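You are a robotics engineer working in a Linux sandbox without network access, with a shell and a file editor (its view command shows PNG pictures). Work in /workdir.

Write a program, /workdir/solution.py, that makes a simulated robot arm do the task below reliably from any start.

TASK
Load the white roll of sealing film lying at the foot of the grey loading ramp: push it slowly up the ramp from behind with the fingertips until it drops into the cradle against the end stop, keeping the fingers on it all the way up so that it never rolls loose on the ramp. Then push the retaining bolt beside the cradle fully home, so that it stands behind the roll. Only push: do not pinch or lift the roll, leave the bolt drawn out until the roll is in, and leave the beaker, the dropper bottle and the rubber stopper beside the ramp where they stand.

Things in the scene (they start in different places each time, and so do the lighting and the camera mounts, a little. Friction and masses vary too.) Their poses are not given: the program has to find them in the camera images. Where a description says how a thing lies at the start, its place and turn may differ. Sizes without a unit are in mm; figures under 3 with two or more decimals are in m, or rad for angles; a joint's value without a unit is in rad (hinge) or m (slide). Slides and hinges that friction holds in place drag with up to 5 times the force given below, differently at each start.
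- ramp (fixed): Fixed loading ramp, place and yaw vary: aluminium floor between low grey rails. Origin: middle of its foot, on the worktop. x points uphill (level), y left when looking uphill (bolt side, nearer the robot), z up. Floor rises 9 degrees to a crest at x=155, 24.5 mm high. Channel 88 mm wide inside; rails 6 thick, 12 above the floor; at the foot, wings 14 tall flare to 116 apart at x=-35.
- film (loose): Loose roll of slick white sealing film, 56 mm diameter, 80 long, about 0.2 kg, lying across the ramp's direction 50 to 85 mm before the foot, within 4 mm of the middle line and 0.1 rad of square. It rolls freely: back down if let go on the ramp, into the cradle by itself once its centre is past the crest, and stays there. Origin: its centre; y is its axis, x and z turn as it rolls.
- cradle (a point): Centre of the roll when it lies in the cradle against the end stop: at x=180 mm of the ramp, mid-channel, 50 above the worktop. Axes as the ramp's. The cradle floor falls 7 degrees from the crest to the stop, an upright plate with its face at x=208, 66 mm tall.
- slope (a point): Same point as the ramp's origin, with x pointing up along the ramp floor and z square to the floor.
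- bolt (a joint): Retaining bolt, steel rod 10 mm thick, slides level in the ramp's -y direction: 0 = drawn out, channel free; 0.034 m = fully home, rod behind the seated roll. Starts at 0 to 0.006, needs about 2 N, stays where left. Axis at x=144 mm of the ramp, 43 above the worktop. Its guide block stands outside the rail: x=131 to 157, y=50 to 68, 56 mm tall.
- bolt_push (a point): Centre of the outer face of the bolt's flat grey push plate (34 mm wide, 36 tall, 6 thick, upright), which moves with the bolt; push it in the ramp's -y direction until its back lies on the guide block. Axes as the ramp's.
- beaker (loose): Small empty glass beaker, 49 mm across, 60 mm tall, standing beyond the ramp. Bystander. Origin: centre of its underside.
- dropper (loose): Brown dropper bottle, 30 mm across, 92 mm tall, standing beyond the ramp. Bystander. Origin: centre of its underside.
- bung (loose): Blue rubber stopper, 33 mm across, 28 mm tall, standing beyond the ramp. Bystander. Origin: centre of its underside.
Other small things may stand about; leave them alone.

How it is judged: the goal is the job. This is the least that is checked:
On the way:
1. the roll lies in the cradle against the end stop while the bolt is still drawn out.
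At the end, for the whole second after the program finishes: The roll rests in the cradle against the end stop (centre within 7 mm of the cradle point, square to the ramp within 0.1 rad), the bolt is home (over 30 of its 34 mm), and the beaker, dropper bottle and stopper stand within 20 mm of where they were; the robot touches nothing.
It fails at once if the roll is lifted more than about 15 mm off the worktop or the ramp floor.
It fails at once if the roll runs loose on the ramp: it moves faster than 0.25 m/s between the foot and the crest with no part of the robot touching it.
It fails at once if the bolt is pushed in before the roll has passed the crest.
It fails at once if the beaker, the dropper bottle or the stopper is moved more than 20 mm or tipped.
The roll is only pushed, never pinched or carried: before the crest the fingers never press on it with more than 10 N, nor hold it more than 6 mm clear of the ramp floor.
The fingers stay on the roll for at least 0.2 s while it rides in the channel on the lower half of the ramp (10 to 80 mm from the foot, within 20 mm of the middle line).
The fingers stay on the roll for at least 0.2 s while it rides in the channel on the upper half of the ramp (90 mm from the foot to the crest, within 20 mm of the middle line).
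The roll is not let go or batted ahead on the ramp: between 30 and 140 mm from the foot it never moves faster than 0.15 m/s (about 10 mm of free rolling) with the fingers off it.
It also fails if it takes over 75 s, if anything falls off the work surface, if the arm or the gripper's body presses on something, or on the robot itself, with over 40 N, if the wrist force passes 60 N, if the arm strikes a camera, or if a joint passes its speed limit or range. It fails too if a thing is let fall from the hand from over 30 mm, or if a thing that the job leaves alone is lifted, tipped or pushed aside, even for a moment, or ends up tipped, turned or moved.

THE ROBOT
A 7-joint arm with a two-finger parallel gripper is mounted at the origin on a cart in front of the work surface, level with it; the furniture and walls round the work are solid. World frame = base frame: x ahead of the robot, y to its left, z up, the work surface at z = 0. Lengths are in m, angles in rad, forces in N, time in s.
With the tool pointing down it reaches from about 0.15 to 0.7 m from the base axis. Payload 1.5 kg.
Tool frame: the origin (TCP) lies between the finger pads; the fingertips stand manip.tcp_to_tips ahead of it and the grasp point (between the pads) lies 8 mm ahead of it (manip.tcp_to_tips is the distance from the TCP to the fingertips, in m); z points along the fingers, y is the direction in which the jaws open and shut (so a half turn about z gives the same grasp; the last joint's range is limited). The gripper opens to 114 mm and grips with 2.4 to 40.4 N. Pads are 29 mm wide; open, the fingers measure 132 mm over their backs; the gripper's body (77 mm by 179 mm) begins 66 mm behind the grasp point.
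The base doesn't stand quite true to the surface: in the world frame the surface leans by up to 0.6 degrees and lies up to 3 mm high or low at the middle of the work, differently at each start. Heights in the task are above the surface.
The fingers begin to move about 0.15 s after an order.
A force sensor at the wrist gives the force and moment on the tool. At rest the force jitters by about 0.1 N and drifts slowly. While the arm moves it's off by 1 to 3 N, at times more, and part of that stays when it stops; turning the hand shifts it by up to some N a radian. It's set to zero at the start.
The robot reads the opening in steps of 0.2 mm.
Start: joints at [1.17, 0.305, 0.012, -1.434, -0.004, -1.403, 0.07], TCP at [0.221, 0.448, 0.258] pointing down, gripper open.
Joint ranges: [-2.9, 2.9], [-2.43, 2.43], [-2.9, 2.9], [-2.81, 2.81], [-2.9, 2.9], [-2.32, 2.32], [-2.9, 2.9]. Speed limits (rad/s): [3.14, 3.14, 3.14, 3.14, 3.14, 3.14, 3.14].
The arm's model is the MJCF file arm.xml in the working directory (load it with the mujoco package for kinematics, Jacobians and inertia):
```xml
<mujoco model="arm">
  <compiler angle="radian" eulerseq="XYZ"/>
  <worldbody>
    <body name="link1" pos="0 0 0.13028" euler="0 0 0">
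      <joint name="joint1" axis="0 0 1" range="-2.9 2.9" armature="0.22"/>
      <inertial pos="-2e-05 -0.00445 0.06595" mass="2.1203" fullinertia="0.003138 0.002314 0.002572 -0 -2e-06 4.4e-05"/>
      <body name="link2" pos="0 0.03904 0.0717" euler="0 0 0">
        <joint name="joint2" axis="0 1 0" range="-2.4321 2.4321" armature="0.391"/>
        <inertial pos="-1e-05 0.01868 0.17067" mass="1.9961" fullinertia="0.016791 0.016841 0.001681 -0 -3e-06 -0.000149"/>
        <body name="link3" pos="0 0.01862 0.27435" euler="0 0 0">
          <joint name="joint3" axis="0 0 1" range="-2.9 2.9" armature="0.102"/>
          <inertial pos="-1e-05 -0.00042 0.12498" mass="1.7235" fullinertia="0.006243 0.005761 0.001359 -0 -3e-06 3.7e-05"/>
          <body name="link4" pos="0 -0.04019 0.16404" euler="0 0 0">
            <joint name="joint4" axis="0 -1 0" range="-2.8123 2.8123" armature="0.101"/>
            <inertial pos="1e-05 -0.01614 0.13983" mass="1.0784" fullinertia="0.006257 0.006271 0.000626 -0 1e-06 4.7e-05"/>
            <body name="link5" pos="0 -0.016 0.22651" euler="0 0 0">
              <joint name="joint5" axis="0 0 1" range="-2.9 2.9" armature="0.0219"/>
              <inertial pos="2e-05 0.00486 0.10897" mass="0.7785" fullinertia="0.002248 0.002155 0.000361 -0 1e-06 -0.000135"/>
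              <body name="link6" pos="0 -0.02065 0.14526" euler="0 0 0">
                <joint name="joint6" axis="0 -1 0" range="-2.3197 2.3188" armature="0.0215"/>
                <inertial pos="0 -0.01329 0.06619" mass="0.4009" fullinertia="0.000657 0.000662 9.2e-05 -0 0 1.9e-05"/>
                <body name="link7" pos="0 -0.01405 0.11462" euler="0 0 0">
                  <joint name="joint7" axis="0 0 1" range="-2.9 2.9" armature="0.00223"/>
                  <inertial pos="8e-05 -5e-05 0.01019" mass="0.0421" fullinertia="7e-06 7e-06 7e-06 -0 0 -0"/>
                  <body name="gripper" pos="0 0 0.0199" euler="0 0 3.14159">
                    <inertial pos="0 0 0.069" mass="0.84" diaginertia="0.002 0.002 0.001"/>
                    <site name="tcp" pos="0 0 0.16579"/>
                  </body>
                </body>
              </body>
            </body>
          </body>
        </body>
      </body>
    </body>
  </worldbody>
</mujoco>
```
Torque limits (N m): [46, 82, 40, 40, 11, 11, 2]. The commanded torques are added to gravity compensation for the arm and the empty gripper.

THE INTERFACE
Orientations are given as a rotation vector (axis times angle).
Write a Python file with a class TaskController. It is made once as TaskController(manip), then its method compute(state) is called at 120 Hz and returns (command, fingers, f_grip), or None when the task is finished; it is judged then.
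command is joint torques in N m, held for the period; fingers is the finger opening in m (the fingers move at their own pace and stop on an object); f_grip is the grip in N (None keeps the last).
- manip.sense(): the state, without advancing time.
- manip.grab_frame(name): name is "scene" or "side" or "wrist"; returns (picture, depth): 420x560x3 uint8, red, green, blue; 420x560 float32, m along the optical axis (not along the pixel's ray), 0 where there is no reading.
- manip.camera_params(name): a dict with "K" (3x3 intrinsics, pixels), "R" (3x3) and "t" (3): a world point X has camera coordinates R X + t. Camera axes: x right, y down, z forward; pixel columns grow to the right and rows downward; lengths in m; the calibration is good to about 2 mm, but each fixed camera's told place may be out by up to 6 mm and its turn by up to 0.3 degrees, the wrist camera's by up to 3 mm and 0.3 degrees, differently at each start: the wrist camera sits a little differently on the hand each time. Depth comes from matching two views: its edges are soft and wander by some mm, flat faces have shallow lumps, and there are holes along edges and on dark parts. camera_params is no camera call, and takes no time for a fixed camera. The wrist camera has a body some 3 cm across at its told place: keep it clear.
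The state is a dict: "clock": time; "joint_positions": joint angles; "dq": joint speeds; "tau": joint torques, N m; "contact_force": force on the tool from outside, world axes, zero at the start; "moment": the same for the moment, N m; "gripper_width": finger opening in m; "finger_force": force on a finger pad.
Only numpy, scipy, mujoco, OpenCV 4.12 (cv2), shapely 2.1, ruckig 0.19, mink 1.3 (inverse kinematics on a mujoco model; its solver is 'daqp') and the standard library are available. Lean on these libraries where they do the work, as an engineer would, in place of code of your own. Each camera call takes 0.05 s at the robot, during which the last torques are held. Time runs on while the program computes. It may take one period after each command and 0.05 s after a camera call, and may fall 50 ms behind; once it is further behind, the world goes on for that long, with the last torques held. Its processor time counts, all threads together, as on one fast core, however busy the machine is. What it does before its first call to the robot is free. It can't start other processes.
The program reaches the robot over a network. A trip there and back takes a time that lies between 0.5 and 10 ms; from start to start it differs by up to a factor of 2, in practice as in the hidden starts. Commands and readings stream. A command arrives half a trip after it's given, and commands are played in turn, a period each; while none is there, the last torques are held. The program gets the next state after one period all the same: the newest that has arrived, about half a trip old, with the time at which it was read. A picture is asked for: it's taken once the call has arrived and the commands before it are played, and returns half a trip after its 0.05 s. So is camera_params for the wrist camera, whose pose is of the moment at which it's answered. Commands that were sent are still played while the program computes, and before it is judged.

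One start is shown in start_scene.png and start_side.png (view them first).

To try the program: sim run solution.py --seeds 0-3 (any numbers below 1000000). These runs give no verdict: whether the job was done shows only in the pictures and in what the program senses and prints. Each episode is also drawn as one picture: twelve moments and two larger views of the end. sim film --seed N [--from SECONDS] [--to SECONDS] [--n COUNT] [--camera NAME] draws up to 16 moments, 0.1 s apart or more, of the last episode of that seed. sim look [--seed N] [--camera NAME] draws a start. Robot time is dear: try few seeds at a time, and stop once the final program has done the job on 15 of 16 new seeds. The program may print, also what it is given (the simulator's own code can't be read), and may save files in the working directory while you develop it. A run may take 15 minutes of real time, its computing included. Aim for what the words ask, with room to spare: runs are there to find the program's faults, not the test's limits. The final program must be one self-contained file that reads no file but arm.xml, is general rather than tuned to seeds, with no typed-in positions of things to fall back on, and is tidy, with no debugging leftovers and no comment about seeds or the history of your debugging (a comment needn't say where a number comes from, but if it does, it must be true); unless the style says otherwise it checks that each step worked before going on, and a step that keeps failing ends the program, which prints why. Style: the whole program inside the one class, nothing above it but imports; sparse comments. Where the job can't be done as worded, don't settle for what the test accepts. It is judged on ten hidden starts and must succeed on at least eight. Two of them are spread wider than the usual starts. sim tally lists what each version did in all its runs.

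View /workdir/start_scene.png

View /workdir/start_side.png

```bash
cd /workdir; ls -la; sim --help; cat arm.xml | head -5; nproc; python --version
```

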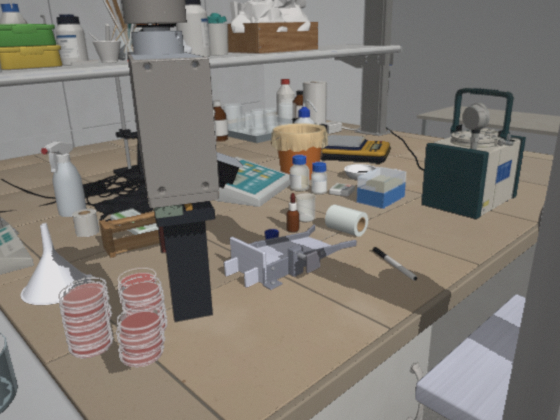

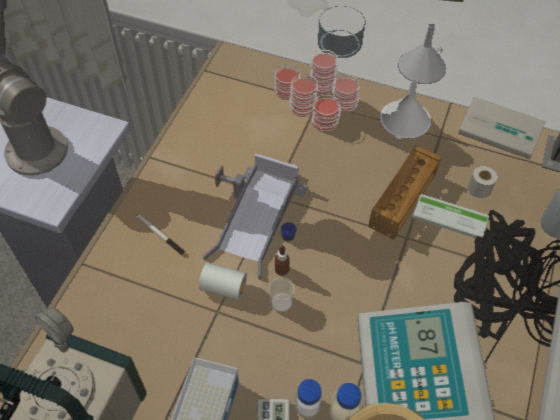

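```text
total 708
drwxr-xr-x  3 agent agent   4096 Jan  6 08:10 .
drwxr-xr-x 23 root  root    4096 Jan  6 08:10 ..
-rw-r--r--  1 agent agent   2403 Jan  1  1970 arm.xml
drwxr-xr-x  2 agent agent   4096 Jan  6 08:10 pics
-rw-r--r--  1 agent agent 333832 Jan  1  1970 start_scene.png
-rw-r--r--  1 agent agent 371754 Jan  1  1970 start_side.png
usage: sim [-h] {run,look,film,tally} ...

positional arguments:
  {run,look,film,tally}

options:
  -h, --help            show this help message and exit
<mujoco model="arm">
  <compiler angle="radian" eulerseq="XYZ"/>
  <worldbody>
    <body name="link1" pos="0 0 0.13028" euler="0 0 0">
      <joint name="joint1" axis="0 0 1" range="-2.9 2.9" armature="0.22"/>
4
Python 3.13.15
```

```bash
cd /workdir; for c in run look film tally; do sim $c --help; done; ls pics; python -c "import matplotlib; print('mpl')"; pip list 2>/dev/null
```

```text
usage: sim run [-h] [--seeds SEEDS] [--film] program

positional arguments:
  program

options:
  -h, --help     show this help message and exit
  --seeds SEEDS
  --film
usage: sim look [-h] [--seed SEED] [--camera CAMERA]

options:
  -h, --help       show this help message and exit
  --seed SEED
  --camera CAMERA
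usage: sim film [-h] [--seed SEED] [--from START] [--to STOP] [--n N]
                [--camera CAMERA]

options:
  -h, --help       show this help message and exit
  --seed SEED
  --from START
  --to STOP
  --n N
  --camera CAMERA
usage: sim tally [-h] [program]

positional arguments:
  program

options:
  -h, --help  show this help message and exit
Traceback (most recent call last):
  File "<string>", line 1, in <module>
    import matplotlib; print('mpl')
    ^^^^^^^^^^^^^^^^^
ModuleNotFoundError: No module named 'matplotlib'
```

```bash
cd /workdir; mkdir -p dev data; cat > dev/cap.py <<'E'
import numpy as np, pickle, time, os
class TaskController:
    def __init__(s, manip):
        s.m=manip
        print([a for a in dir(manip) if not a.startswith('_')], manip.tcp_to_tips)
        d={'state':manip.sense()}
        for n in ('scene','side','wrist'):
            d[n]=(manip.grab_frame(n), manip.camera_params(n))
            print(n,d[n][1])
        print(d['state'], manip.sense())
        k=len([f for f in os.listdir('/workdir/data') if f.startswith('cap')])
        pickle.dump(d,open('/workdir/data/cap%d_%d.pkl'%(k,os.getpid()),'wb'))
    def compute(s,state):
        return None
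E
sim run dev/cap.py --seeds 0-3; ls data pics; sim look --seed 1 --camera wrist
```

```text
seed 0: ran (1.47 s)
  peaks (forces smoothed over 0.04 s; joint_speed as a share of its limit): {'wrist_N': 1.77, 'joint_speed': 0.05}
  printed:
    ['MotionError', 'camera_params', 'grab_frame', 'sense', 'tcp_to_tips'] 0.019
    scene {'K': array([[483.44157342,   0.        , 282.80215998],
           [  0.        , 483.44157342, 208.19270489],
           [  0.        ,   0.        ,   1.        ]]), 'R': array([[-0.71814036, -0.69529255, -0.02902909],
           [-0.23795609,  0.28454788, -0.92866   ],
           [ 0.65395055, -0.66000058, -0.36979442]]), 't': array([0.37892349, 0.20617124, 0.65452805])}
    side {'K': array([[674.11107043,   0.        , 277.19397294],
           [  0.        , 674.11107043, 218.45027508],
           [  0.        ,   0.        ,   1.        ]]), 'R': array([[ 0.95042004,  0.31074943, -0.01168465],
           [ 0.25409986, -0.79772198, -0.54687558],
           [-0.17926237,  0.51679244, -0.83713235]]), 't': array([-0.54192446, -0.14949653,  1.48890067])}
    wrist {'K': array([[342.09790008,   0.        , 278.10156425],
           [  0.        , 342.09790008, 211.94904471],
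           [  0.        ,   0.        ,   1.        ]]), 'R': array([[ 0.89797932, -0.43999717, -0.00596908],
           [-0.41958665, -0.86025376,  0.28967311],
           [-0.13259027, -0.25761592, -0.95710703]]), 't': array([0.02266505, 0.43974641, 0.54861187])}
    {'clock': 0.0, 'joint_positions': array([ 1.17095735e+00,  3.09271011e-01,  1.44861087e-02, -1.43864015e+00,
            3.64502084e-05, -1.40058441e+00,  7.00308754e-02]), 'dq': array([-1.83850070e-03, -7.68664119e-04, -1.51433852e-03, -5.10897703e-05,
            9.38715061e-04,  2.83424215e-03,  2.80848395e-04]), 'tau': array([-6.40227974e-02, -1.54222535e+01, -6.68630323e-01,  8.30286836e+00,
           -3.68201448e-01, -3.63613816e-02,  1.10316784e-02]), 'contact_force': array([0., 0., 0.]), 'moment': array([-0.0037522 , -0.00242706, -0.0056439 ]), 'finger_force': 0.0, 'gripper_width': 0.114307} {'clock': 0.175, 'joint_positions': array([ 1.17070931e+00,  3.09560823e-01,  1.44963873e-02, -1.43901083e+00,
            1.03641505e-03, -1.40012882e+00,  6.88246964e-02]), 'dq': array([ 1.37086071e-03,  1.14257993e-03, -1.45502200e-03, -9.97072796e-04,
            3.41619495e-04, -1.24255240e-03, -3.16149344e-05]), 'tau': array([ -0.0221204 , -15.91616552,  -0.63900963,   8.56824719,
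            -0.36409172,  -0.05643691,   0.0192893 ]), 'contact_force': array([-1.10229475,  0.83912084, -1.07817225]), 'moment': array([ 0.03432954,  0.12177001, -0.0138157 ]), 'finger_force': 0.0, 'gripper_width': 0.114307}
seed 1: ran (1.47 s)
  peaks (forces smoothed over 0.04 s; joint_speed as a share of its limit): {'wrist_N': 1.56, 'joint_speed': 0.06}
  printed:
    ['MotionError', 'camera_params', 'grab_frame', 'sense', 'tcp_to_tips'] 0.019
    scene {'K': array([[483.44157342,   0.        , 282.80215998],
           [  0.        , 483.44157342, 208.19270489],
           [  0.        ,   0.        ,   1.        ]]), 'R': array([[-0.6918111 , -0.72207765,  0.00112672],
           [-0.27117555,  0.25836217, -0.927207  ],
           [ 0.66922434, -0.64175763, -0.37454762]]), 't': array([0.41428936, 0.21976746, 0.64745176])}
    side {'K': array([[674.11107043,   0.        , 277.19397294],
           [  0.        , 674.11107043, 218.45027508],
           [  0.        ,   0.        ,   1.        ]]), 'R': array([[ 0.93853158,  0.34486284, -0.01510256],
           [ 0.28576912, -0.80076351, -0.526416  ],
           [-0.19363489,  0.4897422 , -0.850093  ]]), 't': array([-0.53297874, -0.18754717,  1.51474089])}
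    wrist {'K': array([[342.09790008,   0.        , 278.10156425],
           [  0.        , 342.09790008, 211.94904471],
           [  0.        ,   0.        ,   1.        ]]), 'R': array([[ 0.89835298, -0.43923308, -0.0060189 ],
           [-0.41884005, -0.86061322,  0.28968588],
           [-0.13241956, -0.25771921, -0.95710285]]), 't': array([0.022215  , 0.43969531, 0.54868566])}
    {'clock': 0.0, 'joint_positions': array([ 1.17091354e+00,  3.09215733e-01,  1.43711610e-02, -1.43860544e+00,
            1.62274039e-04, -1.40005838e+00,  6.86967407e-02]), 'dq': array([-1.57138077e-03, -8.88953961e-05,  1.96562844e-03,  1.54335634e-03,
            1.03745884e-03,  1.44482712e-03,  7.57758395e-04]), 'tau': array([-1.55553934e-01, -1.52348060e+01, -6.61461772e-01,  8.31536077e+00,
           -3.35974013e-01, -1.30490860e-02,  1.07897244e-02]), 'contact_force': array([0., 0., 0.]), 'moment': array([ 0.00556946, -0.01274266,  0.00377005]), 'finger_force': 0.0, 'gripper_width': 0.114307} {'clock': 0.175, 'joint_positions': array([ 1.17074608e+00,  3.09540948e-01,  1.45341879e-02, -1.43886036e+00,
            1.41988455e-03, -1.40025859e+00,  6.78075741e-02]), 'dq': array([ 0.00040068, -0.00010136, -0.00042915, -0.00112948, -0.0023395 ,
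            0.0013705 ,  0.00075597]), 'tau': array([-1.30551772e-01, -1.57429041e+01, -6.79351562e-01,  8.59863413e+00,
           -3.91550250e-01, -2.09516959e-02,  1.45142303e-02]), 'contact_force': array([-0.82069317,  1.02121485, -0.85128017]), 'moment': array([0.04181049, 0.10687183, 0.00318105]), 'finger_force': 0.0, 'gripper_width': 0.114307}
seed 2: ran (1.47 s)
  peaks (forces smoothed over 0.04 s; joint_speed as a share of its limit): {'wrist_N': 1.56, 'joint_speed': 0.06}
  printed:
    ['MotionError', 'camera_params', 'grab_frame', 'sense', 'tcp_to_tips'] 0.019
    scene {'K': array([[483.44157342,   0.        , 282.80215998],
           [  0.        , 483.44157342, 208.19270489],
           [  0.        ,   0.        ,   1.        ]]), 'R': array([[-0.70010526, -0.71402592, -0.00442745],
           [-0.26673568,  0.26727702, -0.9259671 ],
           [ 0.66234787, -0.64709348, -0.37757824]]), 't': array([0.37732087, 0.21618053, 0.65555589])}
    side {'K': array([[674.11107043,   0.        , 277.19397294],
           [  0.        , 674.11107043, 218.45027508],
           [  0.        ,   0.        ,   1.        ]]), 'R': array([[ 0.95125927,  0.30838105, -0.00263274],
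           [ 0.25464724, -0.79026549, -0.55734661],
           [-0.1739557 ,  0.52951071, -0.83027575]]), 't': array([-0.57362133, -0.13092597,  1.50231484])}
    wrist {'K': array([[342.09790008,   0.        , 278.10156425],
           [  0.        , 342.09790008, 211.94904471],
           [  0.        ,   0.        ,   1.        ]]), 'R': array([[ 0.89762569, -0.44071857, -0.0059374 ],
           [-0.4202919 , -0.85992395,  0.28962996],
           [-0.13275102, -0.25748385, -0.95712028]]), 't': array([0.02243288, 0.43978675, 0.54859572])}
    {'clock': 0.0, 'joint_positions': array([ 1.17220555e+00,  3.09296627e-01,  1.47756360e-02, -1.43867710e+00,
            2.06342436e-04, -1.39971667e+00,  7.03459355e-02]), 'dq': array([ 0.00112868,  0.00063977,  0.0010901 , -0.00137707,  0.00103104,
            0.00052037,  0.00023612]), 'tau': array([-4.23022633e-02, -1.54695433e+01, -6.81317511e-01,  8.30186901e+00,
           -3.91001473e-01, -3.82212340e-02, -1.87472990e-03]), 'contact_force': array([0., 0., 0.]), 'moment': array([ 0.00140265,  0.00731771, -0.0039855 ]), 'finger_force': 0.0, 'gripper_width': 0.114307} {'clock': 0.175, 'joint_positions': array([ 1.16949975e+00,  3.09595235e-01,  1.45265025e-02, -1.43890319e+00,
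            7.66392933e-04, -1.39999382e+00,  6.85058759e-02]), 'dq': array([ 9.50864707e-05,  1.42290020e-04,  2.07269218e-04, -3.95118000e-04,
            4.65259928e-05,  7.82127116e-04, -1.18149913e-03]), 'tau': array([ 1.65070299e-03, -1.59421077e+01, -6.33387685e-01,  8.56581071e+00,
           -3.96224704e-01, -4.50521343e-02,  2.24378284e-03]), 'contact_force': array([-0.97475484,  0.05997105, -0.6231058 ]), 'moment': array([0.01662284, 0.08012979, 0.00493717]), 'finger_force': 0.0, 'gripper_width': 0.114307}
seed 3: ran (1.47 s)
  peaks (forces smoothed over 0.04 s; joint_speed as a share of its limit): {'wrist_N': 1.38, 'joint_speed': 0.05}
  printed:
    ['MotionError', 'camera_params', 'grab_frame', 'sense', 'tcp_to_tips'] 0.019
    scene {'K': array([[483.44157342,   0.        , 282.80215998],
           [  0.        , 483.44157342, 208.19270489],
           [  0.        ,   0.        ,   1.        ]]), 'R': array([[-0.68853367, -0.72508162,  0.01334293],
           [-0.2702129 ,  0.23943192, -0.9325542 ],
           [ 0.67298319, -0.6457004 , -0.36078334]]), 't': array([0.39160079, 0.22930777, 0.65092316])}
    side {'K': array([[674.11107043,   0.        , 277.19397294],
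           [  0.        , 674.11107043, 218.45027508],
           [  0.        ,   0.        ,   1.        ]]), 'R': array([[ 0.94767367,  0.31831015,  0.02435705],
           [ 0.28053929, -0.79394791, -0.53939265],
           [-0.15235593,  0.51800132, -0.84170203]]), 't': array([-0.5649003 , -0.16571165,  1.48260456])}
    wrist {'K': array([[342.09790008,   0.        , 278.10156425],
           [  0.        , 342.09790008, 211.94904471],
           [  0.        ,   0.        ,   1.        ]]), 'R': array([[ 0.8973348 , -0.44131184, -0.00584126],
           [-0.42097672, -0.85981151,  0.28896847],
           [-0.13254759, -0.25684243, -0.95732079]]), 't': array([0.02276897, 0.44018493, 0.5484782 ])}
    {'clock': 0.0, 'joint_positions': array([ 1.17164426e+00,  3.09205017e-01,  1.43982201e-02, -1.43863145e+00,
            6.85667122e-04, -1.40053254e+00,  6.91873305e-02]), 'dq': array([ 1.73118004e-04,  1.00135228e-03, -3.68766077e-04, -9.77987550e-04,
           -6.39086217e-06, -1.06836218e-03, -1.28494543e-06]), 'tau': array([ 1.58348306e-01, -1.54441676e+01, -5.46149076e-01,  8.28676610e+00,
           -3.55779033e-01, -3.04911747e-02,  1.34809782e-02]), 'contact_force': array([0., 0., 0.]), 'moment': array([-0.00370672, -0.005153  , -0.00787984]), 'finger_force': 0.0, 'gripper_width': 0.114307} {'clock': 0.175, 'joint_positions': array([ 1.16971411e+00,  3.09530864e-01,  1.45387296e-02, -1.43880727e+00,
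            1.16570573e-03, -1.39965249e+00,  6.91804372e-02]), 'dq': array([-0.00068405,  0.00070212,  0.00052249,  0.00037321, -0.00065035,
            0.00022807,  0.00139262]), 'tau': array([ 1.33958298e-01, -1.59441892e+01, -5.51824939e-01,  8.57978936e+00,
           -3.62672680e-01, -2.68562311e-02,  8.01855947e-03]), 'contact_force': array([-0.38644606,  0.67180611, -1.2239458 ]), 'moment': array([ 0.05356376,  0.0285087 , -0.00797391]), 'finger_force': 0.0, 'gripper_width': 0.114307}
4 run
data:
cap0_946.pkl
cap1_948.pkl
cap2_949.pkl
cap3_945.pkl

pics:
picture: /workdir/pics/look_1.png
```

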